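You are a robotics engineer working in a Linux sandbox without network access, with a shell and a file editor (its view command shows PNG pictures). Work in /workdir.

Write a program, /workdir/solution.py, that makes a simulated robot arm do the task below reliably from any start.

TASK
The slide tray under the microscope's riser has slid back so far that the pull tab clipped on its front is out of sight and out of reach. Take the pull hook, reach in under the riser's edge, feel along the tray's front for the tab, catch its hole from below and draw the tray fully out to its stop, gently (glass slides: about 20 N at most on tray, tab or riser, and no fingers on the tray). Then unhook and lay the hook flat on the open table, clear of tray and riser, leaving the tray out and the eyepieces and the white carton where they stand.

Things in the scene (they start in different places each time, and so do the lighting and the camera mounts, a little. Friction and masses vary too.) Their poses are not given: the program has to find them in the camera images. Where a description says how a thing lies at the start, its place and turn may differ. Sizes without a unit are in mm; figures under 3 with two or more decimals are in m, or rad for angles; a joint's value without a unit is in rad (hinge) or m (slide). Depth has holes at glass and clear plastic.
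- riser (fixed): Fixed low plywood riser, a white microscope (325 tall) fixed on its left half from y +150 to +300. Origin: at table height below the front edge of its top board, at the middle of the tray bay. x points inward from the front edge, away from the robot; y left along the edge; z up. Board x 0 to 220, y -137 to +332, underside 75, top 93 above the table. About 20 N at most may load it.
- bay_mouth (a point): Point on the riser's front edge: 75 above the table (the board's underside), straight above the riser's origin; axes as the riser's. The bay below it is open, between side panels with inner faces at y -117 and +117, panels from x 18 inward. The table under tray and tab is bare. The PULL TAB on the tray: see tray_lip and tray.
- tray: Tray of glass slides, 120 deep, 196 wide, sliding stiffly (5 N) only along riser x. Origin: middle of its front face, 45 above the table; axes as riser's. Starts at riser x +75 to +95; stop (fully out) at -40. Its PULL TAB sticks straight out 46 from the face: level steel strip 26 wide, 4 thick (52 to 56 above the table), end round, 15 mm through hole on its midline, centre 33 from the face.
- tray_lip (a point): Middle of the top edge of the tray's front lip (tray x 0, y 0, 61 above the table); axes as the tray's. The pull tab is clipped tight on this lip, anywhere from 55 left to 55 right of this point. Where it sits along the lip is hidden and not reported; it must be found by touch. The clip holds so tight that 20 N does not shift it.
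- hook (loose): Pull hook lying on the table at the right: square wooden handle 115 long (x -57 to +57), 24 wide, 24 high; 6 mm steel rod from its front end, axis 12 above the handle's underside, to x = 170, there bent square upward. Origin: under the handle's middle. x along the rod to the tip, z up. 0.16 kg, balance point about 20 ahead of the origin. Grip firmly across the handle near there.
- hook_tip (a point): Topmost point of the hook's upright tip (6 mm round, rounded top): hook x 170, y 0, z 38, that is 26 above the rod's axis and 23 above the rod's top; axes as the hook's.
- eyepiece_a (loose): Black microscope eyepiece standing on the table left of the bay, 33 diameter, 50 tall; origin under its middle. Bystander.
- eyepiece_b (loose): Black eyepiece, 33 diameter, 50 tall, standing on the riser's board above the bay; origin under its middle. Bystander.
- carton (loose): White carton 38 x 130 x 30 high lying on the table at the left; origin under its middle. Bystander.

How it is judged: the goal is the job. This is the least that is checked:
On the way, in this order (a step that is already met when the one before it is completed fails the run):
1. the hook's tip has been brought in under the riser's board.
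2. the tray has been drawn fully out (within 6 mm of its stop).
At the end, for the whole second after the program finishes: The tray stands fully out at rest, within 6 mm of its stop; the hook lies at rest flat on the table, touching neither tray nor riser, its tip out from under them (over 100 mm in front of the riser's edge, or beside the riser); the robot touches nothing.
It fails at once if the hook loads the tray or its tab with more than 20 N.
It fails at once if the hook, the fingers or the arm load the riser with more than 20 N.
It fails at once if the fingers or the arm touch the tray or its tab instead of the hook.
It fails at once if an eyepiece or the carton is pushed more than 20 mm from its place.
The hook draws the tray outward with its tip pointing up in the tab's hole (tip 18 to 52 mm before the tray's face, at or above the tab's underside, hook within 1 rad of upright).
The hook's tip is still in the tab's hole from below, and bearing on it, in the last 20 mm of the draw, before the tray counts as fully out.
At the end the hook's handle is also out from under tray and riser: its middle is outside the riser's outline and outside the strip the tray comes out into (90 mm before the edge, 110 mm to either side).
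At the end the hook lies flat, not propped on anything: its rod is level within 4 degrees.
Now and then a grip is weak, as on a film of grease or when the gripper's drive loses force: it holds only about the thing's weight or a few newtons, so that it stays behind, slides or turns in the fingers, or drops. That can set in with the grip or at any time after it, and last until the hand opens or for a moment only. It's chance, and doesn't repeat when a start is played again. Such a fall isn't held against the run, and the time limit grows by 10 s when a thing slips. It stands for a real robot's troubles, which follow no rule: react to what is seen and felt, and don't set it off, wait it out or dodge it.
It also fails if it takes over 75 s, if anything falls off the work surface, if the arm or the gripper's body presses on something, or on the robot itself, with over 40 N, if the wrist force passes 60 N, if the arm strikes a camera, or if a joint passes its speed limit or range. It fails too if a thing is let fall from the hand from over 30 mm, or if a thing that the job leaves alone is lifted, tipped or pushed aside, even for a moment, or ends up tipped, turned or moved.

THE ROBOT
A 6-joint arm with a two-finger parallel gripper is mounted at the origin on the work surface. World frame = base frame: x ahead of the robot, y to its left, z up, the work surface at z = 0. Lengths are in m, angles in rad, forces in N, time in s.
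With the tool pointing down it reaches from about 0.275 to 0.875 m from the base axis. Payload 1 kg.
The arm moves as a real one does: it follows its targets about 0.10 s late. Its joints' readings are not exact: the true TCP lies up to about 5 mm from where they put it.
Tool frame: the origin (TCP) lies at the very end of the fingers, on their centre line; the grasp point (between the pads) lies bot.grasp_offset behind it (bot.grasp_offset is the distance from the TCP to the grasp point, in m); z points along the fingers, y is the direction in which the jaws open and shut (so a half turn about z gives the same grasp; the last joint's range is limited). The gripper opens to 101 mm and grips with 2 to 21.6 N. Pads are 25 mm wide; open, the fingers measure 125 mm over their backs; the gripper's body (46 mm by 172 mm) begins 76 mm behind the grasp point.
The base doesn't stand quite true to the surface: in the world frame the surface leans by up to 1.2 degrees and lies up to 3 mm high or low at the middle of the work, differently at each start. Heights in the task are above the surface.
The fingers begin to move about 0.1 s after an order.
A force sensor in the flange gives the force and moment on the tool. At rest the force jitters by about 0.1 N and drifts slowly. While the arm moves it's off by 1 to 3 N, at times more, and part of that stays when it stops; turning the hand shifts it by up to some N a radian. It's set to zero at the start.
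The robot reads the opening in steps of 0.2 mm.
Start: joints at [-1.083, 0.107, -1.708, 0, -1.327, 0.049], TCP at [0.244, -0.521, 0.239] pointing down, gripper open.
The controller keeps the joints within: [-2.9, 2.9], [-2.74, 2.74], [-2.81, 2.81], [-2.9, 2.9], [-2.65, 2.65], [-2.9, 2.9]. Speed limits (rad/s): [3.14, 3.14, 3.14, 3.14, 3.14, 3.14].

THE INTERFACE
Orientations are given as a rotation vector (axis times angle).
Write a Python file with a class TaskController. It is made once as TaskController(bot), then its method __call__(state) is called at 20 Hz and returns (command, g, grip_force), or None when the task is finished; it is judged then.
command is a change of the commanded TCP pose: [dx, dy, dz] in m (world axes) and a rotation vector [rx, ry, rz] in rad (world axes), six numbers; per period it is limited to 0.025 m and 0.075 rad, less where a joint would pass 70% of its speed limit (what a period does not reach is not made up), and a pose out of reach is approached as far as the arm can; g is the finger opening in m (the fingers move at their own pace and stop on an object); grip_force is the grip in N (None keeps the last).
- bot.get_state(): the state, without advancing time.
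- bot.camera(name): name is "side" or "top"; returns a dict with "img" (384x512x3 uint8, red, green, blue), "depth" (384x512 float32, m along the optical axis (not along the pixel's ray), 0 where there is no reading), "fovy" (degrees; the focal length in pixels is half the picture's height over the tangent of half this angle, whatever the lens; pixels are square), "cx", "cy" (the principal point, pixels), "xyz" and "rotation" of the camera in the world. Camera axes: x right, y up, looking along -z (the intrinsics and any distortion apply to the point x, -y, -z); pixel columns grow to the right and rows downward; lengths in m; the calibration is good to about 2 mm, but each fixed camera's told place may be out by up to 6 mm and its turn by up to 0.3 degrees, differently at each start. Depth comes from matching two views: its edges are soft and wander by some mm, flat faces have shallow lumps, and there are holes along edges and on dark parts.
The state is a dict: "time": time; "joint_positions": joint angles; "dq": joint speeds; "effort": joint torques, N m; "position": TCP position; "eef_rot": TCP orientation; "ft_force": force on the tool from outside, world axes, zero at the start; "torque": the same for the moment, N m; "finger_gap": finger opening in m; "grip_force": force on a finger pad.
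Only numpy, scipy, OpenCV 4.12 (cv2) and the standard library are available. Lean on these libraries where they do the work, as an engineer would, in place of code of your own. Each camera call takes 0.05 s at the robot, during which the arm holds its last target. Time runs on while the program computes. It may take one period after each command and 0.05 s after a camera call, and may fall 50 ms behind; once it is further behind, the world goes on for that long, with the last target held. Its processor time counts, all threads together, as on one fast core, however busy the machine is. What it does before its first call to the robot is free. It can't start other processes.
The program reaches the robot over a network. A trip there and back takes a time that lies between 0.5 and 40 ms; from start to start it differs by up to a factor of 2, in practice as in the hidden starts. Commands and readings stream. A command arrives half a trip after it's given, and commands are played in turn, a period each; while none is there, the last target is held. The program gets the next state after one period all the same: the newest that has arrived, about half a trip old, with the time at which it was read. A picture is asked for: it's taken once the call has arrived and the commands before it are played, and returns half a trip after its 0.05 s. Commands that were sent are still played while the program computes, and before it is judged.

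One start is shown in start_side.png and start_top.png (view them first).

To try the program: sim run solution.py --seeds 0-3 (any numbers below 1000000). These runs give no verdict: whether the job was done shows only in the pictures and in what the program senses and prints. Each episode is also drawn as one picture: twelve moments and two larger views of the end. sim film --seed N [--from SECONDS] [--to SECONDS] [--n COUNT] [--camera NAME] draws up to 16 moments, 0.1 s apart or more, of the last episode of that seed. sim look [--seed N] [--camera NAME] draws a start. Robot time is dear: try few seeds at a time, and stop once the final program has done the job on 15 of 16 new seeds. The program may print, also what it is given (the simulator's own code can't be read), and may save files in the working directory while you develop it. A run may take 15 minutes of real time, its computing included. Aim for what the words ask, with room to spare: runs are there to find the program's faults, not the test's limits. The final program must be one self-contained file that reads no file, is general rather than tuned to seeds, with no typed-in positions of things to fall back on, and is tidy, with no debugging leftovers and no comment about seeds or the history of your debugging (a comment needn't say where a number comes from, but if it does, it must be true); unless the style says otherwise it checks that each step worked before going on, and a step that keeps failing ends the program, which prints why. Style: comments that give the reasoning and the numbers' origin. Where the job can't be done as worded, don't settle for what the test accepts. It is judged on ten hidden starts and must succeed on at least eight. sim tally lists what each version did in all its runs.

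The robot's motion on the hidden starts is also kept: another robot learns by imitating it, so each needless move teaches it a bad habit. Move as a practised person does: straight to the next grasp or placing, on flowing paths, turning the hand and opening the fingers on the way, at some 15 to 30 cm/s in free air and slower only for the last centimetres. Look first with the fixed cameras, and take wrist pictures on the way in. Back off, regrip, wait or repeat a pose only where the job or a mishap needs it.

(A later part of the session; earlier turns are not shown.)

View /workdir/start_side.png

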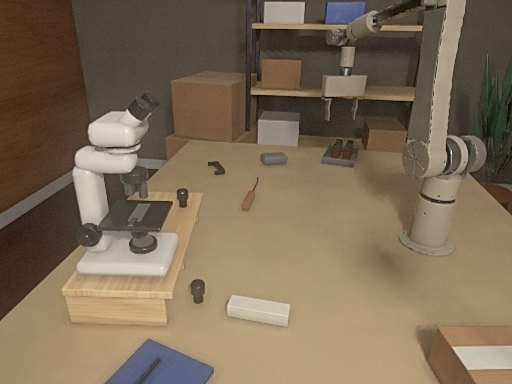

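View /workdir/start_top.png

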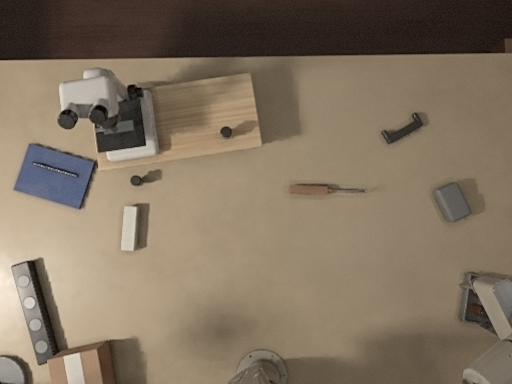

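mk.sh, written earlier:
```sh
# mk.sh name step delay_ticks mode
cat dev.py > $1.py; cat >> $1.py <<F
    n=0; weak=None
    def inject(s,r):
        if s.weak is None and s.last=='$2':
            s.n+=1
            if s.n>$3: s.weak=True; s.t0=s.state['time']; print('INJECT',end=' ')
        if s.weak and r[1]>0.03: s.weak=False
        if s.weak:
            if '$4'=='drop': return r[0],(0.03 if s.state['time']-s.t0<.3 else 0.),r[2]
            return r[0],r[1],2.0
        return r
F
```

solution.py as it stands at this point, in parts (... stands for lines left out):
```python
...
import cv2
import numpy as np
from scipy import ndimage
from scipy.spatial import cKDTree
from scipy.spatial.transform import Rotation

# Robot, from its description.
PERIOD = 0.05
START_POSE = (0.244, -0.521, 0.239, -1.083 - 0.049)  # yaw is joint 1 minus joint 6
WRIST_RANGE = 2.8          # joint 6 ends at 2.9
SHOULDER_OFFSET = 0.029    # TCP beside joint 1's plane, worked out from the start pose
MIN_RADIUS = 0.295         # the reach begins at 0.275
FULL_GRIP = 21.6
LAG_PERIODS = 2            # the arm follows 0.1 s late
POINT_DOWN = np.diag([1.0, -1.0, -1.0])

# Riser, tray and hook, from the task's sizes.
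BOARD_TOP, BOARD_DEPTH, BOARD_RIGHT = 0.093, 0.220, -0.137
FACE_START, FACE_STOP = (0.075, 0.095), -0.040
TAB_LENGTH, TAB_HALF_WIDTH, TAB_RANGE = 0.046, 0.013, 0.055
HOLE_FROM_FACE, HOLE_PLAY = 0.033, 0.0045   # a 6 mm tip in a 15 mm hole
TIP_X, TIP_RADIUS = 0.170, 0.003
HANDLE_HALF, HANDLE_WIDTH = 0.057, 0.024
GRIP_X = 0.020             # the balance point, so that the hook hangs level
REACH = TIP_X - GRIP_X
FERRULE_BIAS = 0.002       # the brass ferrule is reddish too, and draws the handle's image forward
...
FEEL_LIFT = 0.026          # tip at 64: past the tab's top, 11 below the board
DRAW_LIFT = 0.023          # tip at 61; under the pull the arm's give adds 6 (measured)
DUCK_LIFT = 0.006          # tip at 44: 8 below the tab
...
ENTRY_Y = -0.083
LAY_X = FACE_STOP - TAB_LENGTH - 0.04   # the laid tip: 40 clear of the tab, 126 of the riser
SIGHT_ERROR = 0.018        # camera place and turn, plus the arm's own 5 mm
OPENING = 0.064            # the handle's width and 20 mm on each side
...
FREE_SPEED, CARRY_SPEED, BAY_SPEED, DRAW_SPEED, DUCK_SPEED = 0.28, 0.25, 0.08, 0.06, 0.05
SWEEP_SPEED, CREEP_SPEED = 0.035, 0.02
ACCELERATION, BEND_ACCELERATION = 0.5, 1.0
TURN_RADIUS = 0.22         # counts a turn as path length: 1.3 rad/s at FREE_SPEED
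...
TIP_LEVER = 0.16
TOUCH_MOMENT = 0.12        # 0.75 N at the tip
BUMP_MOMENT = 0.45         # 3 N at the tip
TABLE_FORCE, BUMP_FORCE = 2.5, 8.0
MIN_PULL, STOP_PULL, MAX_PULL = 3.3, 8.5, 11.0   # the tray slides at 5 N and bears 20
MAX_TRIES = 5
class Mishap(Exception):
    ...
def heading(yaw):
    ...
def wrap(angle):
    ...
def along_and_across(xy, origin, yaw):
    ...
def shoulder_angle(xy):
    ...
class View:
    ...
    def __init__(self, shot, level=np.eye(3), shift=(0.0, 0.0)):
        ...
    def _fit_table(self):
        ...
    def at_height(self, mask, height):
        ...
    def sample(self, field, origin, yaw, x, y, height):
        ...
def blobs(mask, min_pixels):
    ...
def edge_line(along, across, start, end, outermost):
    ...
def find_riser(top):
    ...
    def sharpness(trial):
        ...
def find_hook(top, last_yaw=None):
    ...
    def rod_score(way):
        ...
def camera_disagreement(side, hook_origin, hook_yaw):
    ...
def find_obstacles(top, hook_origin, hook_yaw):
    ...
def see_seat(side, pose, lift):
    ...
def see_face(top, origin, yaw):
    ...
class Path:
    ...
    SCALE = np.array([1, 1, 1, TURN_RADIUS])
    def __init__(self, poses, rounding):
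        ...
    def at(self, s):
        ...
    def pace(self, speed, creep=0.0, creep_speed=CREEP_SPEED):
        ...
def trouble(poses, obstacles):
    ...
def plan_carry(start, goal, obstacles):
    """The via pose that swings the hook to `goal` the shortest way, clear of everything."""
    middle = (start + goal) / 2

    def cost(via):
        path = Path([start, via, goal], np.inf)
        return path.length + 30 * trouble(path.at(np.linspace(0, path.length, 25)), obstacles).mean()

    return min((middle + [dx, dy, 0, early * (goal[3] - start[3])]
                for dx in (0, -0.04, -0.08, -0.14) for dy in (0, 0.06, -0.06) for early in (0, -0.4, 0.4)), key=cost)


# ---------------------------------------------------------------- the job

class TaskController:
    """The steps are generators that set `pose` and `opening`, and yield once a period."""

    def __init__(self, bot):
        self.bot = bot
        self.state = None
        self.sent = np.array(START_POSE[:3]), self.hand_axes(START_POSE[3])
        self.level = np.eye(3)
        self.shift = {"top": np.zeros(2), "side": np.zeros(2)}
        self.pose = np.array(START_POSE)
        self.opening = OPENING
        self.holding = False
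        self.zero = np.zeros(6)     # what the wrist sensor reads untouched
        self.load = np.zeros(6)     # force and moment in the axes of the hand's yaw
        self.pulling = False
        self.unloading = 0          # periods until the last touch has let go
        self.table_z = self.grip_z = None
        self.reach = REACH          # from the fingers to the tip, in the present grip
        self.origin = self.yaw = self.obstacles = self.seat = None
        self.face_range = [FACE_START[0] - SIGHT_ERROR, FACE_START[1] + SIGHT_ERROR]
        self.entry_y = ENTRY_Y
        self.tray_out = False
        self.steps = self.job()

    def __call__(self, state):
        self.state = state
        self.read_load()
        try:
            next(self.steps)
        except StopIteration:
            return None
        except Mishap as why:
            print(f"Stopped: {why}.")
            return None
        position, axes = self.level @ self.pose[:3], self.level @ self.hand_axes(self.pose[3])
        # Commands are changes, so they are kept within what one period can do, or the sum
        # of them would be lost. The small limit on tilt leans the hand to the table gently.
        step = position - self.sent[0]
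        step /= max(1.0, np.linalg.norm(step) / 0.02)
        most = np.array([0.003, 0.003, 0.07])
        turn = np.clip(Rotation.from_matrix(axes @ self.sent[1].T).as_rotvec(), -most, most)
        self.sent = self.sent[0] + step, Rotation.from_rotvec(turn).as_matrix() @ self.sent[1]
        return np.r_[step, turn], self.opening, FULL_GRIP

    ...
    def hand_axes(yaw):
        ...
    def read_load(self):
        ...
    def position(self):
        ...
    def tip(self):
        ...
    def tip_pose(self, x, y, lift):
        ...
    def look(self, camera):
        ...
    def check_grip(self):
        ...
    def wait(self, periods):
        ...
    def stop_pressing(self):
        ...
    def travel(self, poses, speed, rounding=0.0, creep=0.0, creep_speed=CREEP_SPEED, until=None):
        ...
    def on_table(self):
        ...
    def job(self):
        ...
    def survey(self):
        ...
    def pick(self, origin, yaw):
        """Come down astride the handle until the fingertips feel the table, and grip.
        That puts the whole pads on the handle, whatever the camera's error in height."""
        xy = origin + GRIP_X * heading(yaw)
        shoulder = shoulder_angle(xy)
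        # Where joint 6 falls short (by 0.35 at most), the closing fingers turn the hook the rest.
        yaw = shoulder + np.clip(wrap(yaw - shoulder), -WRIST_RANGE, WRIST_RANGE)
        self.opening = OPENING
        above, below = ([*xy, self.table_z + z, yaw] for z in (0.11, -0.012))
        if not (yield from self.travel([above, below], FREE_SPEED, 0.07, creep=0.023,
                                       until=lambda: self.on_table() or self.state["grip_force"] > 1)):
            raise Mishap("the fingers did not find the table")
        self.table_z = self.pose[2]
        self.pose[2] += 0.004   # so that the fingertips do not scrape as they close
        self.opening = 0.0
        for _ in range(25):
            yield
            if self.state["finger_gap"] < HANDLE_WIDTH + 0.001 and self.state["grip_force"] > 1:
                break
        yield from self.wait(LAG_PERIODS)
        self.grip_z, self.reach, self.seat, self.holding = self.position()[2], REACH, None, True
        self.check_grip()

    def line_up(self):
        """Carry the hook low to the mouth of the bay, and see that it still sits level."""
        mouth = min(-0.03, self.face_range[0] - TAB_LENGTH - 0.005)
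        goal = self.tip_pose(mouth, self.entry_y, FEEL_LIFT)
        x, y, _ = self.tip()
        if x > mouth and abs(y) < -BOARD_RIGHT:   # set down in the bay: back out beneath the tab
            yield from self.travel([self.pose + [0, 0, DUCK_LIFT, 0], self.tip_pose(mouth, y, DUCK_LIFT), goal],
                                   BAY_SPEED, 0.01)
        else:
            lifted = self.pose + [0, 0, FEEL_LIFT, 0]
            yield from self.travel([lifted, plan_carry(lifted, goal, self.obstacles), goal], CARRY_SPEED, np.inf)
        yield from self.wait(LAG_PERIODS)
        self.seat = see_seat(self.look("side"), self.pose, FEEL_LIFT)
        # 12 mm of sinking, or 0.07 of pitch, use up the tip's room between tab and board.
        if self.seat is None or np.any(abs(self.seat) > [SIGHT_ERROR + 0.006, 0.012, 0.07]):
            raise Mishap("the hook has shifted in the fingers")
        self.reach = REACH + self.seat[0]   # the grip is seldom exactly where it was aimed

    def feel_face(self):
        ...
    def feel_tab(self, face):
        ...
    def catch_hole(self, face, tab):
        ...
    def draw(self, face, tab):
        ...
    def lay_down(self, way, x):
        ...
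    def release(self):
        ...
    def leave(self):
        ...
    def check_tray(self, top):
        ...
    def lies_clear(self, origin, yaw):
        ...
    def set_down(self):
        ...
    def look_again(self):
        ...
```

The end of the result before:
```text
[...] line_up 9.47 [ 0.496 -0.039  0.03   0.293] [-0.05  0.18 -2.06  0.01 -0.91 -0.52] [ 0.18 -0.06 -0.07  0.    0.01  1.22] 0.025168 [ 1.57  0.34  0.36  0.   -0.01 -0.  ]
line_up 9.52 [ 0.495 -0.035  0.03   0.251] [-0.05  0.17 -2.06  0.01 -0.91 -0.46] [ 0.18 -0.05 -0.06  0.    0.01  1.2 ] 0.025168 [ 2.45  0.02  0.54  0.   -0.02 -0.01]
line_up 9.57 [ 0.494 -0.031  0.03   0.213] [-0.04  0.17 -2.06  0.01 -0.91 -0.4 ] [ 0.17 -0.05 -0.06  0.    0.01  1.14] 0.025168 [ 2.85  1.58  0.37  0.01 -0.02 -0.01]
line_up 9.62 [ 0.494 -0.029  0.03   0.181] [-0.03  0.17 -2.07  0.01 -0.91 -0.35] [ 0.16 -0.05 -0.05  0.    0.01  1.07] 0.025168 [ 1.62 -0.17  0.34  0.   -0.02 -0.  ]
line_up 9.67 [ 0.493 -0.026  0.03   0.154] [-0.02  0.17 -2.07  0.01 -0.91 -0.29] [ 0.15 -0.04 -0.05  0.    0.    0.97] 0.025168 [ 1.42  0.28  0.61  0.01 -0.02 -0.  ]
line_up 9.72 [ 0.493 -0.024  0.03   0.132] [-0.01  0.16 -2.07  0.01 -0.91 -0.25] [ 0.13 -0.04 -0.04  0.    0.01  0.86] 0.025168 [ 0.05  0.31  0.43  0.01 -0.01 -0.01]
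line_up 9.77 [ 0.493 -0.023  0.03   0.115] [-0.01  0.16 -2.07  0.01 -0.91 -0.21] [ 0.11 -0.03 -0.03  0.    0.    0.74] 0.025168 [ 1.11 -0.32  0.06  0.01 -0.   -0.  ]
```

```bash
cd /workdir; python3 - <<'E'
import pickle,glob,os,numpy as np
from solution import *
np.set_printoptions(suppress=True,linewidth=200)
log,pics,o,yaw,T=pickle.load(open('logs/r_664_78.pkl','rb'))
print(find_hook(View(pics[0][1],T)))
i=[l[0] for l in log].index('line_up')
for l in log[i-32:i+10]: print(l[0],round(l[5]['time'],2),l[1].round(3),l[2].round(4),l[5]['joint_positions'][5].round(3),l[5]['dq'].round(2),round(l[5]['finger_gap']*1e3,1),round(l[5]['grip_force'],1),l[4].round(2))
print([(l[0],round(l[5]['finger_gap']*1e3,1)) for l in log[i::15]])
E
```

```text
(array([ 0.54176511, -0.24271244]), np.float64(2.5262734739672172))
pick 5.32 [ 0.527 -0.228  0.002  2.442] [ 0.5274 -0.2279  0.0049] -2.81 [ 0.    0.04 -0.01  0.    0.04 -0.  ] 64.1 0.0 [-0.24  0.15  0.   -0.    0.    0.01]
pick 5.37 [ 0.527 -0.228  0.001  2.442] [ 0.5274 -0.2279  0.0038] -2.81 [-0.    0.03 -0.   -0.    0.03 -0.  ] 64.1 0.0 [-0.21 -0.35  0.07 -0.01 -0.01 -0.01]
pick 5.42 [ 0.527 -0.228 -0.     2.442] [ 0.5273 -0.2279  0.0027] -2.81 [ 0.    0.03 -0.    0.    0.03  0.  ] 64.1 0.0 [-0.51 -0.24 -0.02 -0.   -0.01  0.  ]
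pick 5.47 [ 0.527 -0.228 -0.001  2.442] [ 0.5273 -0.2279  0.0016] -2.81 [ 0.    0.03 -0.    0.    0.04  0.  ] 64.1 0.0 [-0.04 -0.23 -0.19 -0.    0.01 -0.  ]
pick 5.52 [ 0.527 -0.228 -0.002  2.442] [ 0.5272 -0.2279  0.0006] -2.81 [ 0.    0.03 -0.   -0.01  0.03  0.  ] 64.1 0.3 [-0.09 -0.31  0.54  0.01 -0.   -0.  ]
pick 5.57 [ 0.528 -0.228  0.005  2.442] [ 0.528  -0.228   0.0006] -2.808 [ 0.01  0.02  0.01 -0.02 -0.02  0.07] 64.1 1.5 [ 0.42 -0.3   3.    0.03 -0.03 -0.06]
pick 5.62 [ 0.528 -0.228  0.005  2.442] [ 0.528  -0.228   0.0005] -2.809 [-0.    0.01  0.01  0.   -0.02 -0.09] 64.1 2.4 [ 1.17  0.11  4.63  0.16 -0.29 -0.04]
pick 5.67 [ 0.528 -0.228  0.005  2.442] [ 0.5279 -0.228   0.0005] -2.809 [ 0.   -0.01 -0.01 -0.    0.   -0.05] 64.1 2.2 [ 0.86  0.    3.9   0.13 -0.19 -0.01]
pick 5.72 [ 0.528 -0.228  0.005  2.442] [ 0.5275 -0.2277  0.0007] -2.81 [ 0.   -0.03 -0.02  0.04 -0.11  0.06] 63.0 0.0 [-0.55  0.69 -0.62 -0.02  0.08  0.  ]
pick 5.77 [ 0.528 -0.228  0.005  2.442] [ 0.5262 -0.2268  0.0013] -2.81 [ 0.01 -0.03 -0.01  0.01 -0.02  0.  ] 58.2 0.0 [ 0.53  0.59 -0.53  0.02 -0.04  0.01]
pick 5.82 [ 0.528 -0.228  0.005  2.442] [ 0.527  -0.227   0.0021] -2.81 [-0.   -0.    0.03 -0.    0.03  0.01] 51.8 0.0 [-0.02 -0.51 -0.29 -0.01  0.01  0.01]
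pick 5.87 [ 0.528 -0.228  0.005  2.442] [ 0.5275 -0.2273  0.0026] -2.809 [-0.   -0.01  0.01  0.   -0.03  0.01] 45.1 0.0 [-0.17  0.01 -0.56 -0.01  0.03  0.01]
pick 5.92 [ 0.528 -0.228  0.005  2.442] [ 0.5273 -0.2273  0.0028] -2.809 [ 0.    0.   -0.    0.   -0.01  0.  ] 38.1 0.0 [-0.03 -0.11 -0.8   0.01  0.01  0.01]
pick 5.97 [ 0.528 -0.228  0.005  2.442] [ 0.5276 -0.2269  0.0027] -2.81 [ 0.01  0.    0.01 -0.01 -0.01 -0.01] 30.8 0.1 [ 0.13 -0.24 -0.84 -0.05  0.02  0.02]
pick 6.02 [ 0.528 -0.228  0.005  2.442] [ 0.5274 -0.2271  0.0028] -2.81 [-0.01 -0.   -0.01 -0.02 -0.    0.61] 25.2 20.2 [ 0.04  0.56 -1.7   0.1   0.06  0.03]
pick 6.07 [ 0.528 -0.228  0.005  2.442] [ 0.5271 -0.2274  0.0028] -2.809 [ 0.    0.   -0.   -0.01 -0.   -0.01] 25.2 20.3 [-0.41  0.44 -0.25  0.05  0.04 -0.01]
pick 6.12 [ 0.528 -0.228  0.005  2.442] [ 0.5273 -0.2271  0.0028] -2.809 [ 0.01 -0.   -0.    0.   -0.   -0.01] 25.2 20.3 [ 0.05 -0.21 -0.98  0.03  0.04  0.01]
pick 6.17 [ 0.528 -0.228  0.005  2.442] [ 0.5273 -0.2269  0.0028] -2.809 [-0. -0.  0.  0.  0. -0.] 25.2 20.3 [ 0.29 -0.29 -1.27 -0.01  0.03 -0.01]
pick 6.22 [ 0.528 -0.228  0.005  2.442] [ 0.5272 -0.227   0.0028] -2.809 [-0. -0.  0. -0. -0. -0.] 25.2 20.3 [ 0.29 -0.27 -1.43  0.    0.02  0.  ]
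pick 6.27 [ 0.528 -0.228  0.005  2.442] [ 0.5272 -0.2271  0.0029] -2.809 [ 0.   -0.    0.   -0.   -0.    0.01] 25.2 20.3 [ 0.1  -0.3  -1.28 -0.   -0.    0.  ]
pick 6.32 [ 0.528 -0.228  0.005  2.442] [ 0.5274 -0.227   0.003 ] -2.809 [ 0. -0.  0.  0.  0.  0.] 25.2 20.3 [-0.25 -0.38 -1.06 -0.    0.   -0.  ]
pick 6.37 [ 0.528 -0.228  0.005  2.442] [ 0.5275 -0.227   0.0031] -2.809 [-0. -0.  0. -0. -0. -0.] 25.2 20.3 [ 0.13 -0.15 -1.46 -0.01 -0.02 -0.  ]
pick 6.42 [ 0.528 -0.228  0.005  2.442] [ 0.5276 -0.2271  0.0033] -2.809 [-0. -0.  0. -0.  0. -0.] 25.2 20.3 [ 0.19 -0.03 -1.04  0.   -0.01  0.01]
pick 6.47 [ 0.528 -0.228  0.005  2.442] [ 0.5278 -0.2272  0.0035] -2.809 [ 0. -0.  0.  0.  0.  0.] 25.2 20.3 [ 0.03  0.11 -0.8  -0.01 -0.01  0.01]
pick 6.52 [ 0.528 -0.228  0.005  2.442] [ 0.528  -0.2272  0.0037] -2.809 [ 0. -0.  0. -0.  0. -0.] 25.2 20.3 [ 0.19 -0.21 -0.7  -0.02 -0.01  0.01]
pick 6.57 [ 0.528 -0.228  0.005  2.442] [ 0.5281 -0.2273  0.0038] -2.809 [-0. -0.  0. -0. -0.  0.] 25.2 20.3 [-0.25  0.14 -0.81 -0.01 -0.   -0.01]
pick 6.62 [ 0.528 -0.228  0.005  2.442] [ 0.5281 -0.2274  0.0039] -2.809 [ 0. -0.  0.  0.  0. -0.] 25.2 20.3 [ 0.52  0.18 -0.54 -0.    0.    0.  ]
pick 6.67 [ 0.528 -0.228  0.005  2.442] [ 0.5282 -0.2273  0.0039] -2.809 [ 0. -0.  0.  0. -0.  0.] 25.2 20.3 [ 0.14 -0.22 -0.73 -0.01 -0.01 -0.  ]
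pick 6.72 [ 0.528 -0.228  0.005  2.442] [ 0.5282 -0.2273  0.0039] -2.809 [-0. -0. -0. -0.  0.  0.] 25.2 20.3 [ 0.33 -0.16 -0.45 -0.01  0.   -0.  ]
pick 6.77 [ 0.528 -0.228  0.005  2.442] [ 0.5282 -0.2274  0.004 ] -2.809 [-0. -0.  0. -0.  0. -0.] 25.2 20.3 [-0.22 -0.39 -0.14  0.   -0.01 -0.01]
pick 6.82 [ 0.528 -0.228  0.005  2.442] [ 0.5282 -0.2274  0.004 ] -2.809 [ 0. -0. -0.  0. -0. -0.] 25.2 20.3 [ 0.16 -0.05 -0.55 -0.   -0.01  0.  ]
pick 6.87 [ 0.528 -0.228  0.005  2.442] [ 0.5283 -0.2273  0.004 ] -2.809 [-0. -0.  0.  0.  0.  0.] 25.2 20.3 [-0.31  0.   -0.47 -0.01  0.    0.01]
line_up 6.92 [ 0.528 -0.228  0.005  2.442] [ 0.5283 -0.2273  0.004 ] -2.809 [-0.  0.  0. -0.  0.  0.] 25.2 20.3 [-0.31  0.34 -0.31  0.    0.    0.  ]
line_up 6.97 [ 0.528 -0.228  0.005  2.442] [ 0.5283 -0.2274  0.0041] -2.809 [-0. -0. -0. -0. -0.  0.] 25.2 20.3 [ 0.01  0.09 -0.08  0.01  0.01  0.  ]
line_up 7.02 [ 0.528 -0.228  0.007  2.442] [ 0.5283 -0.2274  0.0041] -2.809 [ 0. -0. -0.  0. -0.  0.] 25.2 20.3 [-0.04  0.19 -0.29  0.01 -0.01  0.01]
line_up 7.07 [ 0.528 -0.228  0.009  2.442] [ 0.5282 -0.2273  0.0042] -2.809 [-0.   -0.01 -0.   -0.   -0.01 -0.  ] 25.2 20.3 [-0.06 -0.15 -0.19 -0.    0.01  0.  ]
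line_up 7.12 [ 0.528 -0.228  0.012  2.442] [ 0.5279 -0.2272  0.0046] -2.809 [-0.   -0.02 -0.    0.   -0.04  0.  ] 25.2 20.3 [-0.32 -0.25 -0.89  0.   -0.   -0.01]
line_up 7.17 [ 0.528 -0.228  0.015  2.442] [ 0.5277 -0.2271  0.0056] -2.809 [-0.   -0.05  0.    0.   -0.06  0.  ] 25.2 20.3 [-0.25  0.27 -0.13 -0.    0.01  0.  ]
line_up 7.22 [ 0.528 -0.228  0.018  2.44 ] [ 0.5275 -0.227   0.0074] -2.809 [ 0.   -0.07  0.01 -0.   -0.08  0.  ] 25.2 20.3 [-0.3  -0.04 -0.25 -0.   -0.01 -0.  ]
line_up 7.27 [ 0.528 -0.227  0.021  2.43 ] [ 0.5277 -0.2271  0.0102] -2.809 [-0.   -0.09  0.02 -0.   -0.09  0.  ] 25.2 20.3 [ 0.    0.23 -0.67 -0.01 -0.01  0.  ]
line_up 7.32 [ 0.528 -0.226  0.022  2.414] [ 0.5281 -0.2273  0.0135] -2.809 [-0.   -0.11  0.02 -0.   -0.1   0.02] 25.2 20.3 [-0.31  0.75 -0.23  0.01  0.01 -0.01]
line_up 7.37 [ 0.527 -0.224  0.024  2.394] [ 0.5285 -0.2275  0.0171] -2.805 [ 0.   -0.11  0.01 -0.01 -0.09  0.13] 25.2 20.3 [ 0.21  1.42 -0.32  0.01  0.01 -0.  ]
[('line_up', 25.2), ('line_up', 25.2), ('line_up', 25.2), ('line_up', 25.2), ('line_up', 25.2), ('feel_face', 25.2), ('feel_face', 25.2), ('feel_face', 25.2), ('feel_tab', 25.0), ('feel_tab', 25.0), ('feel_tab', 25.0), ('feel_tab', 25.0), ('catch_hole', 23.9), ('catch_hole', 23.9), ('catch_hole', 23.9), ('draw', 23.9), ('draw', 23.9), ('draw', 23.9), ('draw', 23.9), ('lay_down', 23.9), ('lay_down', 23.9), ('lay_down', 23.9), ('leave', 64.1)]
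```

```bash
cd /workdir; python3 - <<'E'
s=open('solution.py').read()
def rep(a,b):
    global s
    assert s.count(a)==1,a
    s=s.replace(a,b)
rep("FULL_GRIP = 21.6\n","LIGHT_GRIP, FULL_GRIP = 3.0, 21.6\nPAD_WIDTH = 0.025\n")
rep("        self.opening = OPENING\n        self.holding = False","        self.opening, self.squeeze = OPENING, FULL_GRIP\n        self.holding = False")
rep("return np.r_[step, turn], self.opening, FULL_GRIP","return np.r_[step, turn], self.opening, self.squeeze")
rep("set `pose` and `opening`, and yield","set `pose`, `opening` and `squeeze`, and yield")
a=s.index("        self.opening = 0.0\n"); b=s.index("        self.grip_z, self.reach, self.seat")
s=s[:a]+'''        yield from self.close_fingers()
'''+s[b:]
rep('''    def line_up(self):''','''    def close_fingers(self):
        """Close lightly, then tighten: full force on a handle lying askew jerks the wrist."""
        self.opening, self.squeeze = 0.0, LIGHT_GRIP
        gap = OPENING
        for _ in range(30):
            yield
            gap, before = self.state["finger_gap"], gap
            if gap < OPENING - 0.02 and before - gap < 0.0003:
                break
        # Friction can wedge the handle between the pads' edges, which the gap shows. In a
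        # twist out and back the table's drag squares it, whichever way it is askew.
        askew = (gap - HANDLE_WIDTH) / PAD_WIDTH
        if askew > 0.01:   # 1.5 mm at the tip
            pressed = np.r_[self.pose[:2], self.position()[2] - 0.0015, self.pose[3]]
            twist = np.copysign(askew + 0.06, shoulder_angle(self.pose[:2]) - self.pose[3])
            yield from self.travel([pressed + [0, 0, 0, twist], pressed], BAY_SPEED)
        for self.squeeze in np.linspace(LIGHT_GRIP, FULL_GRIP, 4)[1:]:
            yield

    def line_up(self):''')
rep('''        for self.squeeze in np.linspace(LIGHT_GRIP, FULL_GRIP, 4)[1:]:
            yield
''','''        for squeeze in np.linspace(LIGHT_GRIP, FULL_GRIP, 4)[1:]:
            self.squeeze = squeeze
            yield
''')
open('solution.py','w').write(s)
E
mk(){ cat dev.py > i5.py; cat >> i5.py <<E
    def pick(s,o,yaw):
        yield from Base.pick(s,o-.02*(heading(yaw+$1)-heading(yaw)),yaw+$1)
    def line_up(s):
        yield from s.travel([s.pose+[0,0,.01,0]],.05)
        print('gaps',[round(l[5]['finger_gap']*1e3,1) for l in s.log if l[5]['finger_gap']<.06],'dq6',max(abs(l[5]['dq'][5]) for l in s.log if l[5]['finger_gap']<.06))
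        raise StopTest
class StopTest(Exception): pass
_c=TaskController.__call__
def call(s,st):
    try: return _c(s,st)
    except StopTest: return None
TaskController.__call__=call
E
sim run i5.py --seeds $2 | grep -v -e drawn -e printed; }
mk 0 315-315; mk 0.2 315-315; mk 0.08 303-303; mk -0.3 307-307; mk 0 301-301
```

```text
seed 315: ran (9.18 s, 0.06 s of it while the program computed)
  peaks (forces smoothed over 0.04 s; joint_speed as a share of its limit): {'wrist_N': 4.8, 'joint_speed': 0.29}
    0.0 pick [0. 0. 0.] | 7.4 line_up [-267.2 -186.2   -0.5] | gaps [58.2, 51.8, 45.1, 38.1, 30.8, 26.0, 25.6, 25.6, 25.6, 25.6, 25.6, 25.6, 25.6, 25.6, 25.6, 25.6, 25.6, 25.6, 25.6, 25.6, 25.6, 25.4, 25.2, 24.8, 24.5, 24.1, 24.1, 24.1, 24.1, 24.1, 23.9, 23.9, 23.9, 23.9, 23.9, 23.9, 23.9, 23.9, 23.9, 23.9, 23.9, 23.9] dq6 0.35221489300608694
1 run
seed 315: ran (9.18 s, 0.06 s of it while the program computed)
  peaks (forces smoothed over 0.04 s; joint_speed as a share of its limit): {'wrist_N': 4.79, 'joint_speed': 0.29}
    0.0 pick [0. 0. 0.] | 7.4 line_up [-268.2 -185.6   -0.1] | gaps [58.2, 51.8, 45.1, 38.1, 30.8, 26.0, 25.6, 25.6, 25.6, 24.1, 24.1, 24.1, 23.9, 23.9, 23.9, 23.9, 23.9, 23.9, 23.9, 23.9, 23.9, 23.9, 23.9, 23.9, 23.9, 23.9, 23.9, 23.9, 23.9, 23.9, 23.9, 23.9, 23.9, 23.9, 23.9, 23.9, 23.9, 23.9, 23.9, 23.9, 23.9, 23.9] dq6 0.39942140698736045
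1 run
seed 303: ran (7.52 s, 0.06 s of it while the program computed)
  peaks (forces smoothed over 0.04 s; joint_speed as a share of its limit): {'wrist_N': 5.29, 'joint_speed': 0.21}
    0.0 pick [0. 0. 0.] | 5.7 line_up [ -12.5 -330.1    0.3] | gaps [54.1, 47.4, 40.4, 33.3, 26.2, 25.0, 25.0, 25.0, 25.0, 25.0, 25.0, 25.0, 25.0, 25.0, 25.0, 25.0, 24.8, 24.5, 24.5, 24.5, 24.5, 24.5, 24.5, 24.5, 24.5, 24.5, 24.3, 24.1, 24.1, 24.1, 24.1, 24.1, 24.1, 24.1, 24.1, 24.1, 24.1, 24.1] dq6 0.29553337967253573
1 run
seed 307: ran (6.61 s, 0.05 s of it while the program computed)
  peaks (forces smoothed over 0.04 s; joint_speed as a share of its limit): {'wrist_N': 7.24, 'joint_speed': 0.18}
    0.0 pick [0. 0. 0.] | 4.8 line_up [-132.9 -368.3   -0.2] | gaps [54.1, 47.4, 40.4, 33.3, 31.2, 29.1, 26.4, 24.1, 23.9, 23.9, 23.9, 23.9, 23.9, 23.9, 23.9, 23.9, 23.9, 23.9, 23.9, 23.9, 23.9] dq6 0.17286419478086792
1 run
seed 301: ran (6.64 s, 0.06 s of it while the program computed)
  peaks (forces smoothed over 0.04 s; joint_speed as a share of its limit): {'wrist_N': 7.65, 'joint_speed': 0.13}
    0.0 pick [0. 0. 0.] | 4.8 line_up [ -44.  -410.9   -0.4] | gaps [59.1, 53.0, 46.2, 39.1, 32.0, 25.0, 24.1, 24.1, 24.1, 23.9, 23.9, 23.9, 23.9, 23.9, 23.9, 23.9, 23.9, 23.9, 23.9, 23.9] dq6 0.07581537636965859
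1 run
```

```bash
cd /workdir; sh mk.sh i1 draw 42 weak; sh mk.sh i3 lay_down 6 drop; sim run i1.py --seeds 60-60 | grep -v drawn; sim run i3.py --seeds 61-61 | grep -v drawn
```

```text
seed 60: ran (39.03 s, 0.07 s of it while the program computed)
  peaks (forces smoothed over 0.04 s; joint_speed as a share of its limit): {'wrist_N': 11.54, 'joint_speed': 0.21}
  printed:
    0.0 pick [0. 0. 0.] | 4.3 line_up [-102.4 -464.5   -0.3] | seat [2.5 1.1 1.3]
    6.6 feel_face [-26.7 -82.8  26.7] | 9.0 feel_tab [ 77.1 -82.6  25.1] | 11.9 catch_hole [53.4 -6.6 25.5] | 13.7 draw [47.4  8.9 22.4] | INJECT At 18.8 s: the tray's stop was not felt; setting the hook down to start afresh.
    18.8 set_down [-119.5    8.3   22.5] | 19.6 look_again [-123.8    9.2   18. ] | see_face -16.0
    22.3 pick [-152.9  278.1  147. ] | 26.1 line_up [-49.5   5.5  -0.3] | seat [-0.5 -1.   1.7]
    27.6 feel_face [-85.3 -31.3  25.3] | 29.3 feel_tab [-19.6 -31.2  24.5] | 30.8 catch_hole [-43.2  -7.5  25.5] | 32.5 draw [-49.3   8.1  22.4] | 34.4 lay_down [-77.8   8.   31.1] | 36.4 leave [-124.4    8.8   -0.3] | see_face -42.0
    seat [1.  0.5 1.6]
    The tray is out and the hook lies on the table.
    37.5 end [-125.4    9.1   79.1] | 
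    log 599_80 yaw 10.9 pull 4.3
1 run
seed 61: ran (34.02 s, 0.06 s of it while the program computed)
  peaks (forces smoothed over 0.04 s; joint_speed as a share of its limit): {'wrist_N': 11.51, 'joint_speed': 0.37}
  printed:
    0.0 pick [0. 0. 0.] | 5.5 line_up [-137.4 -209.6    0.2] | seat [11.5  2.4  2.2]
    8.1 feel_face [-16.7 -82.6  28.3] | 10.8 feel_tab [ 89.5 -82.5  24.9] | 15.3 catch_hole [65.7 48.8 25.5] | 17.1 draw [59.8 64.4 22.5] | 20.7 lay_down [-72.6  64.1  34.2] | INJECT At 21.2 s: the hook is no longer square between the fingers; setting the hook down to start afresh.
    21.2 set_down [-68.1  64.7  13.1] | 21.8 look_again [-70.2  64.8   2.9] | see_face -40.0
    24.6 pick [-216.1  320.3  147. ] | seat [ 4.  -1.7 -2.8]
    29.4 lay_down [-65.5  54.4   0.7] | 31.4 leave [-124.1   55.3   -1. ] | see_face -42.0
    seat [1.  1.4 0.7]
    The tray is out and the hook lies on the table.
    32.5 end [-124.4   55.5   78.9] | 
    log 626_45 yaw 4.5 pull 5.7
1 run
```

```bash
cd /workdir; sim run solution.py --seeds 400-407 | grep -v -e drawn -e printed;  sim run solution.py --seeds 408-415 | grep -v -e drawn -e printed; sim tally | tail -1; python3 - <<'E'
import cv2,glob,numpy as np
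for k,r in enumerate((range(400,408),range(408,416))):
    ims=[cv2.resize(cv2.imread(glob.glob('pics/film_*_%d.png'%s)[0])[675:],None,fx=.8,fy=.8) for s in r]
    cv2.imwrite('pics/end%d.png'%k,np.vstack([np.hstack(ims[i:i+2]) for i in range(0,8,2)]))
E
```

View /workdir/pics/end0.png

View /workdir/pics/end1.png

```text
seed 400: ran (22.52 s, 0.07 s of it while the program computed)
  peaks (forces smoothed over 0.04 s; joint_speed as a share of its limit): {'wrist_N': 9.98, 'joint_speed': 0.29}
    The tray is out and the hook lies on the table.
seed 401: ran (24.35 s, 0.08 s of it while the program computed)
  peaks (forces smoothed over 0.04 s; joint_speed as a share of its limit): {'wrist_N': 10.04, 'joint_speed': 0.38}
    The tray is out and the hook lies on the table.
seed 402: ran (20.59 s, 0.08 s of it while the program computed)
  peaks (forces smoothed over 0.04 s; joint_speed as a share of its limit): {'wrist_N': 10.4, 'joint_speed': 0.28}
    The tray is out and the hook lies on the table.
seed 403: ran (22.68 s, 0.07 s of it while the program computed)
  peaks (forces smoothed over 0.04 s; joint_speed as a share of its limit): {'wrist_N': 10.07, 'joint_speed': 0.31}
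    The tray is out and the hook lies on the table.
seed 404: ran (22.47 s, 0.07 s of it while the program computed)
  peaks (forces smoothed over 0.04 s; joint_speed as a share of its limit): {'wrist_N': 10.04, 'joint_speed': 0.3}
    The tray is out and the hook lies on the table.
seed 405: ran (22.37 s, 0.11 s of it while the program computed)
  peaks (forces smoothed over 0.04 s; joint_speed as a share of its limit): {'wrist_N': 10.08, 'joint_speed': 0.36}
    The tray is out and the hook lies on the table.
seed 406: ran (24.96 s, 0.09 s of it while the program computed)
  peaks (forces smoothed over 0.04 s; joint_speed as a share of its limit): {'wrist_N': 10.22, 'joint_speed': 0.39}
    The tray is out and the hook lies on the table.
seed 407: ran (22.07 s, 0.07 s of it while the program computed)
  peaks (forces smoothed over 0.04 s; joint_speed as a share of its limit): {'wrist_N': 10.68, 'joint_speed': 0.19}
    The tray is out and the hook lies on the table.
8 run
seed 408: ran (23.06 s, 0.16 s of it while the program computed)
  peaks (forces smoothed over 0.04 s; joint_speed as a share of its limit): {'wrist_N': 9.94, 'joint_speed': 0.25}
    The tray is out and the hook lies on the table.
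seed 409: ran (20.92 s, 0.08 s of it while the program computed)
  peaks (forces smoothed over 0.04 s; joint_speed as a share of its limit): {'wrist_N': 10.12, 'joint_speed': 0.28}
    The tray is out and the hook lies on the table.
seed 410: ran (24.45 s, 0.08 s of it while the program computed)
  peaks (forces smoothed over 0.04 s; joint_speed as a share of its limit): {'wrist_N': 10.32, 'joint_speed': 0.29}
    The tray is out and the hook lies on the table.
seed 411: ran (22.43 s, 0.07 s of it while the program computed)
  peaks (forces smoothed over 0.04 s; joint_speed as a share of its limit): {'wrist_N': 9.66, 'joint_speed': 0.18}
    The tray is out and the hook lies on the table.
seed 412: ran (24.53 s, 0.06 s of it while the program computed)
  peaks (forces smoothed over 0.04 s; joint_speed as a share of its limit): {'wrist_N': 10.29, 'joint_speed': 0.38}
    The tray is out and the hook lies on the table.
seed 413: ran (23.51 s)
  peaks (forces smoothed over 0.04 s; joint_speed as a share of its limit): {'wrist_N': 10.54, 'joint_speed': 0.28}
    The tray is out and the hook lies on the table.
seed 414: ran (26.38 s)
  peaks (forces smoothed over 0.04 s; joint_speed as a share of its limit): {'wrist_N': 9.75, 'joint_speed': 0.42}
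    The tray is out and the hook lies on the table.
seed 415: ran (23.52 s, 0.06 s of it while the program computed)
  peaks (forces smoothed over 0.04 s; joint_speed as a share of its limit): {'wrist_N': 10.03, 'joint_speed': 0.29}
    The tray is out and the hook lies on the table.
8 run
version 20, solution.py as it stands: 16 runs, on seeds 400-415; peak wrist force 11 N, highest fall 0 mm, largest shift of a thing to be left alone 0 mm
```

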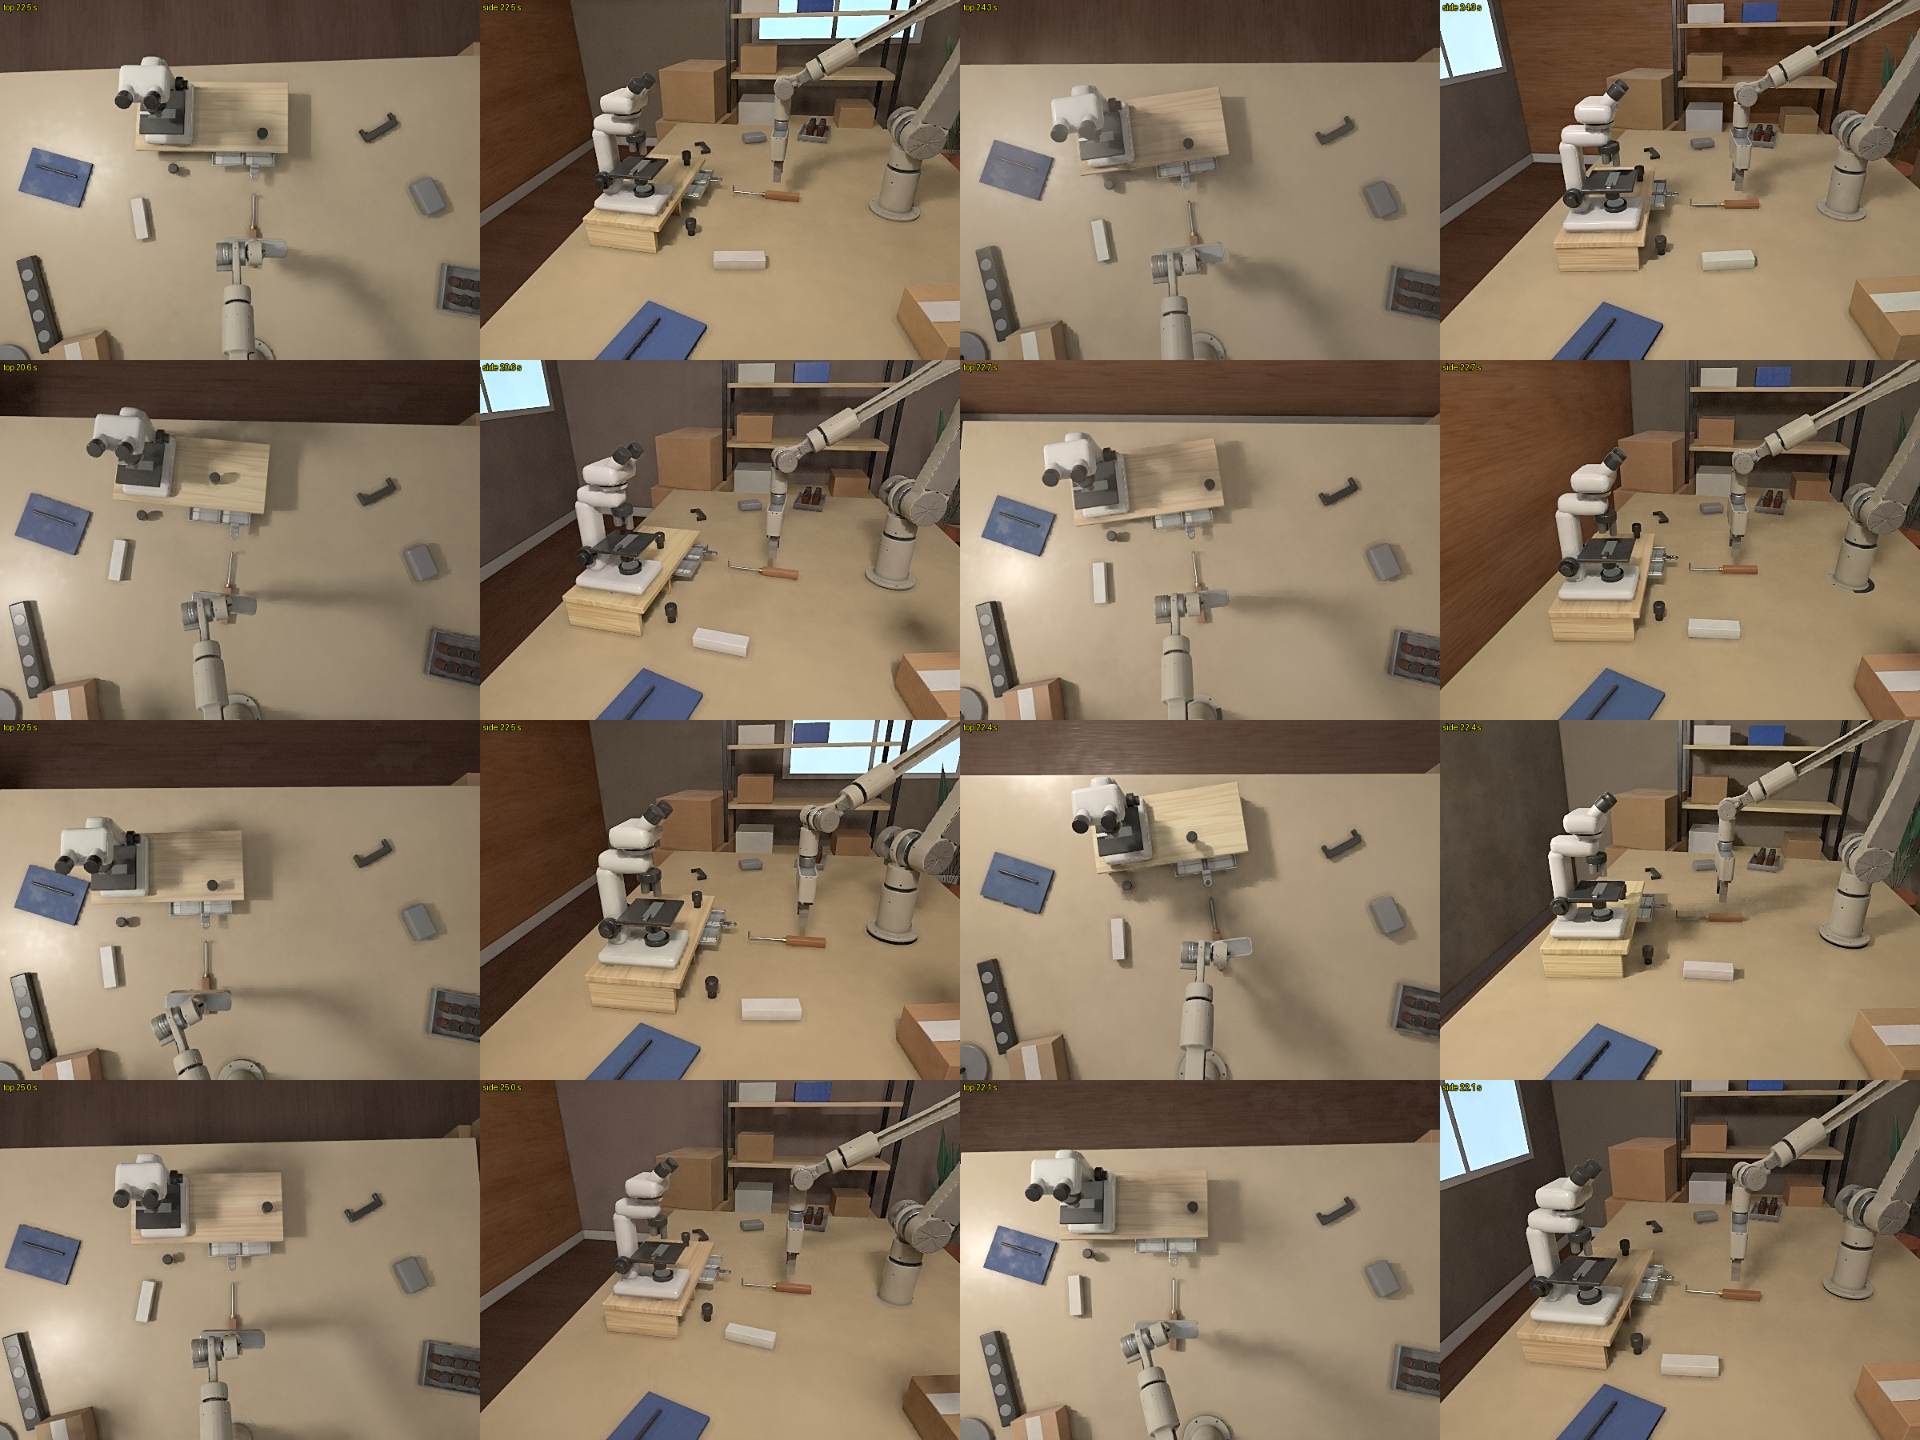

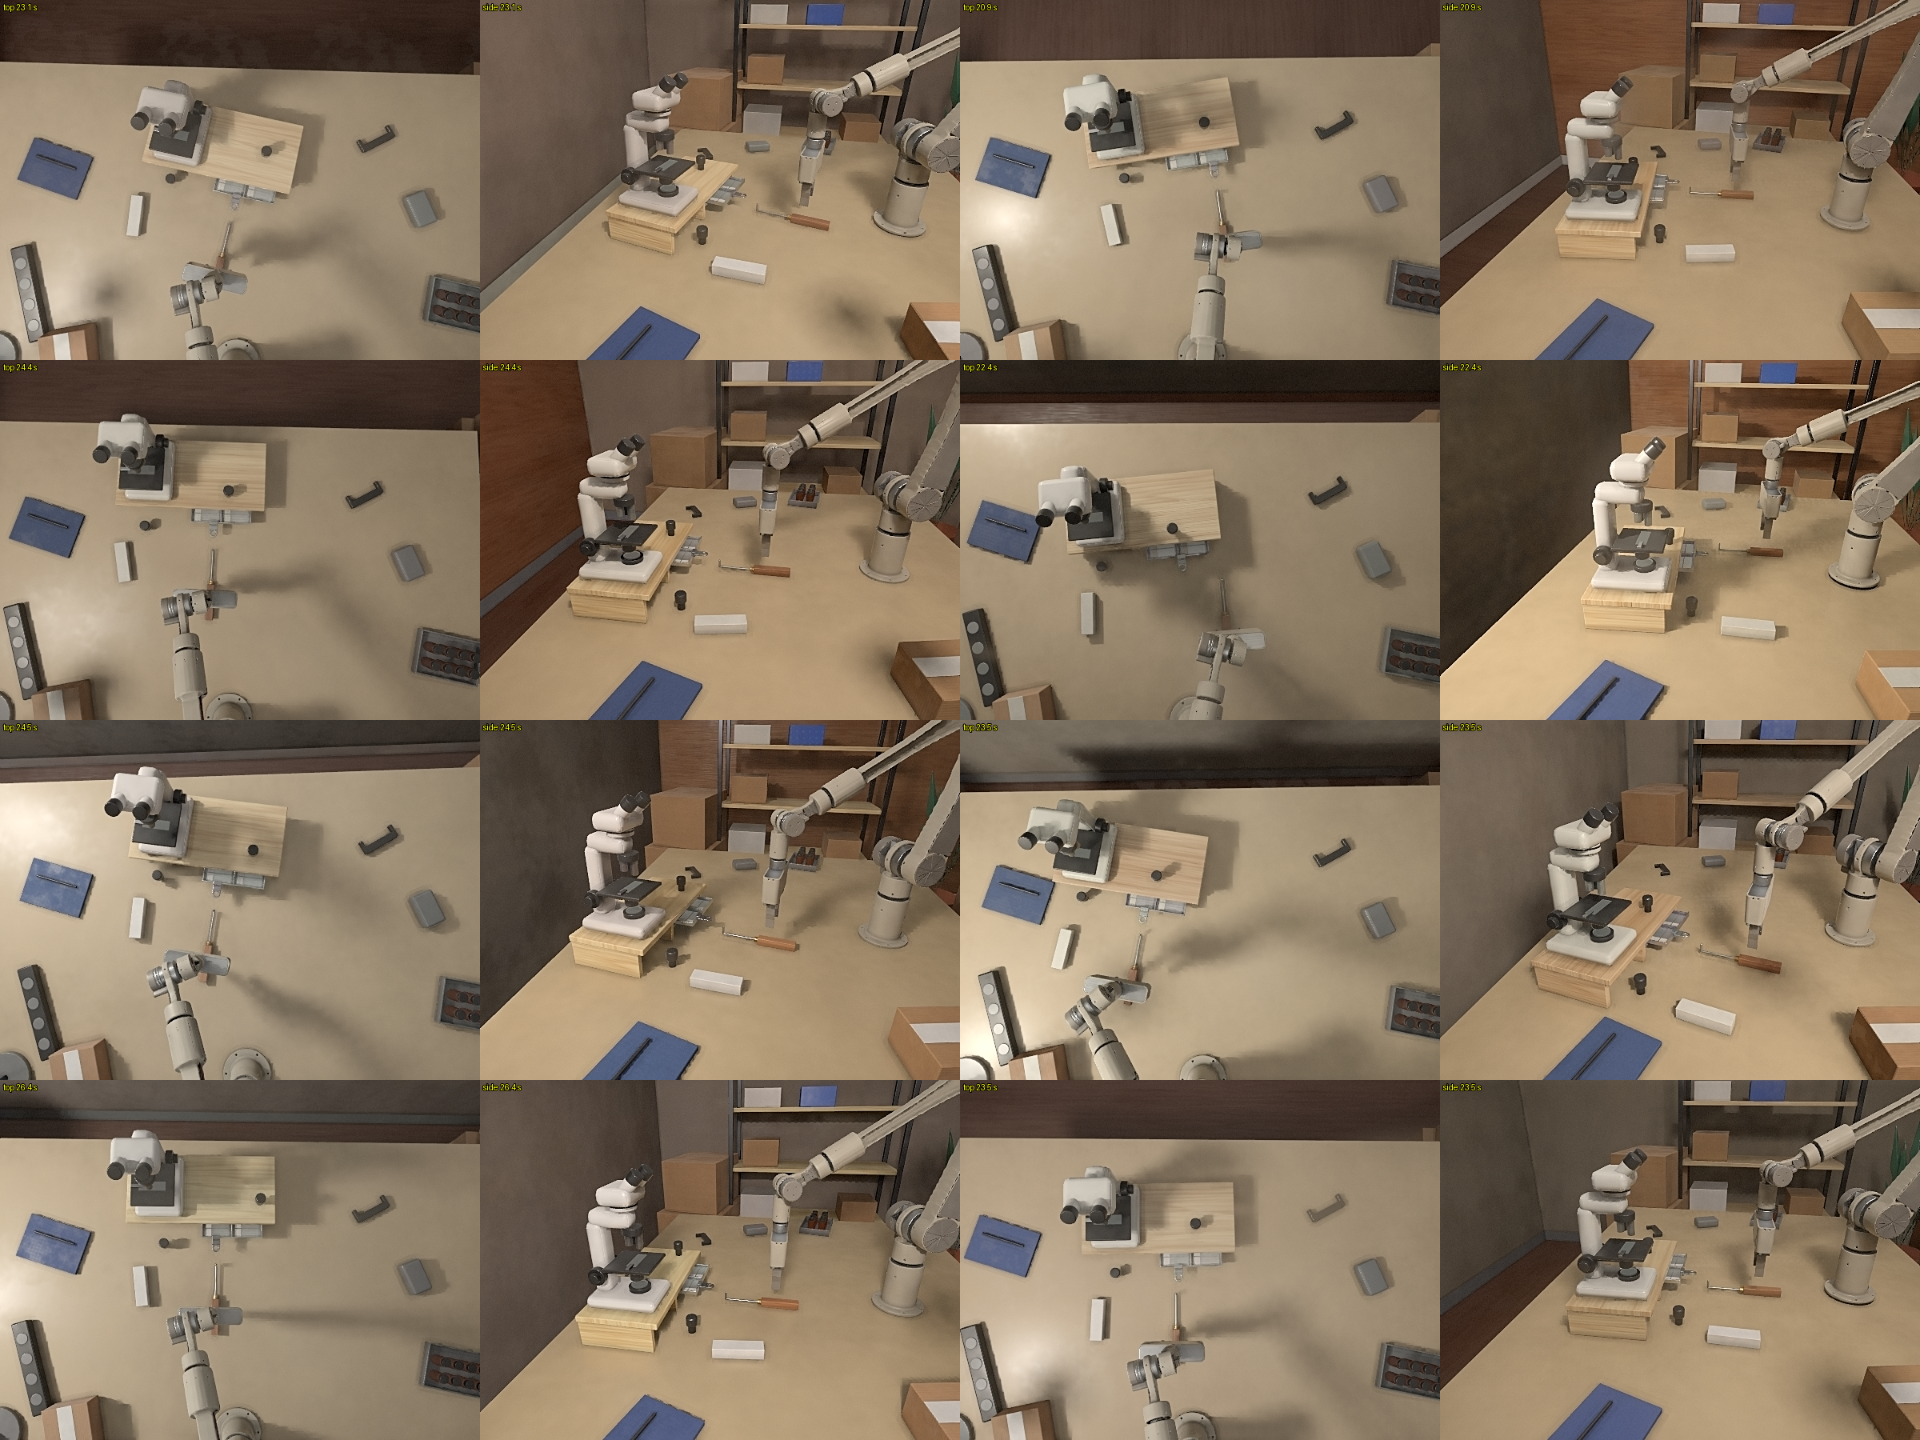

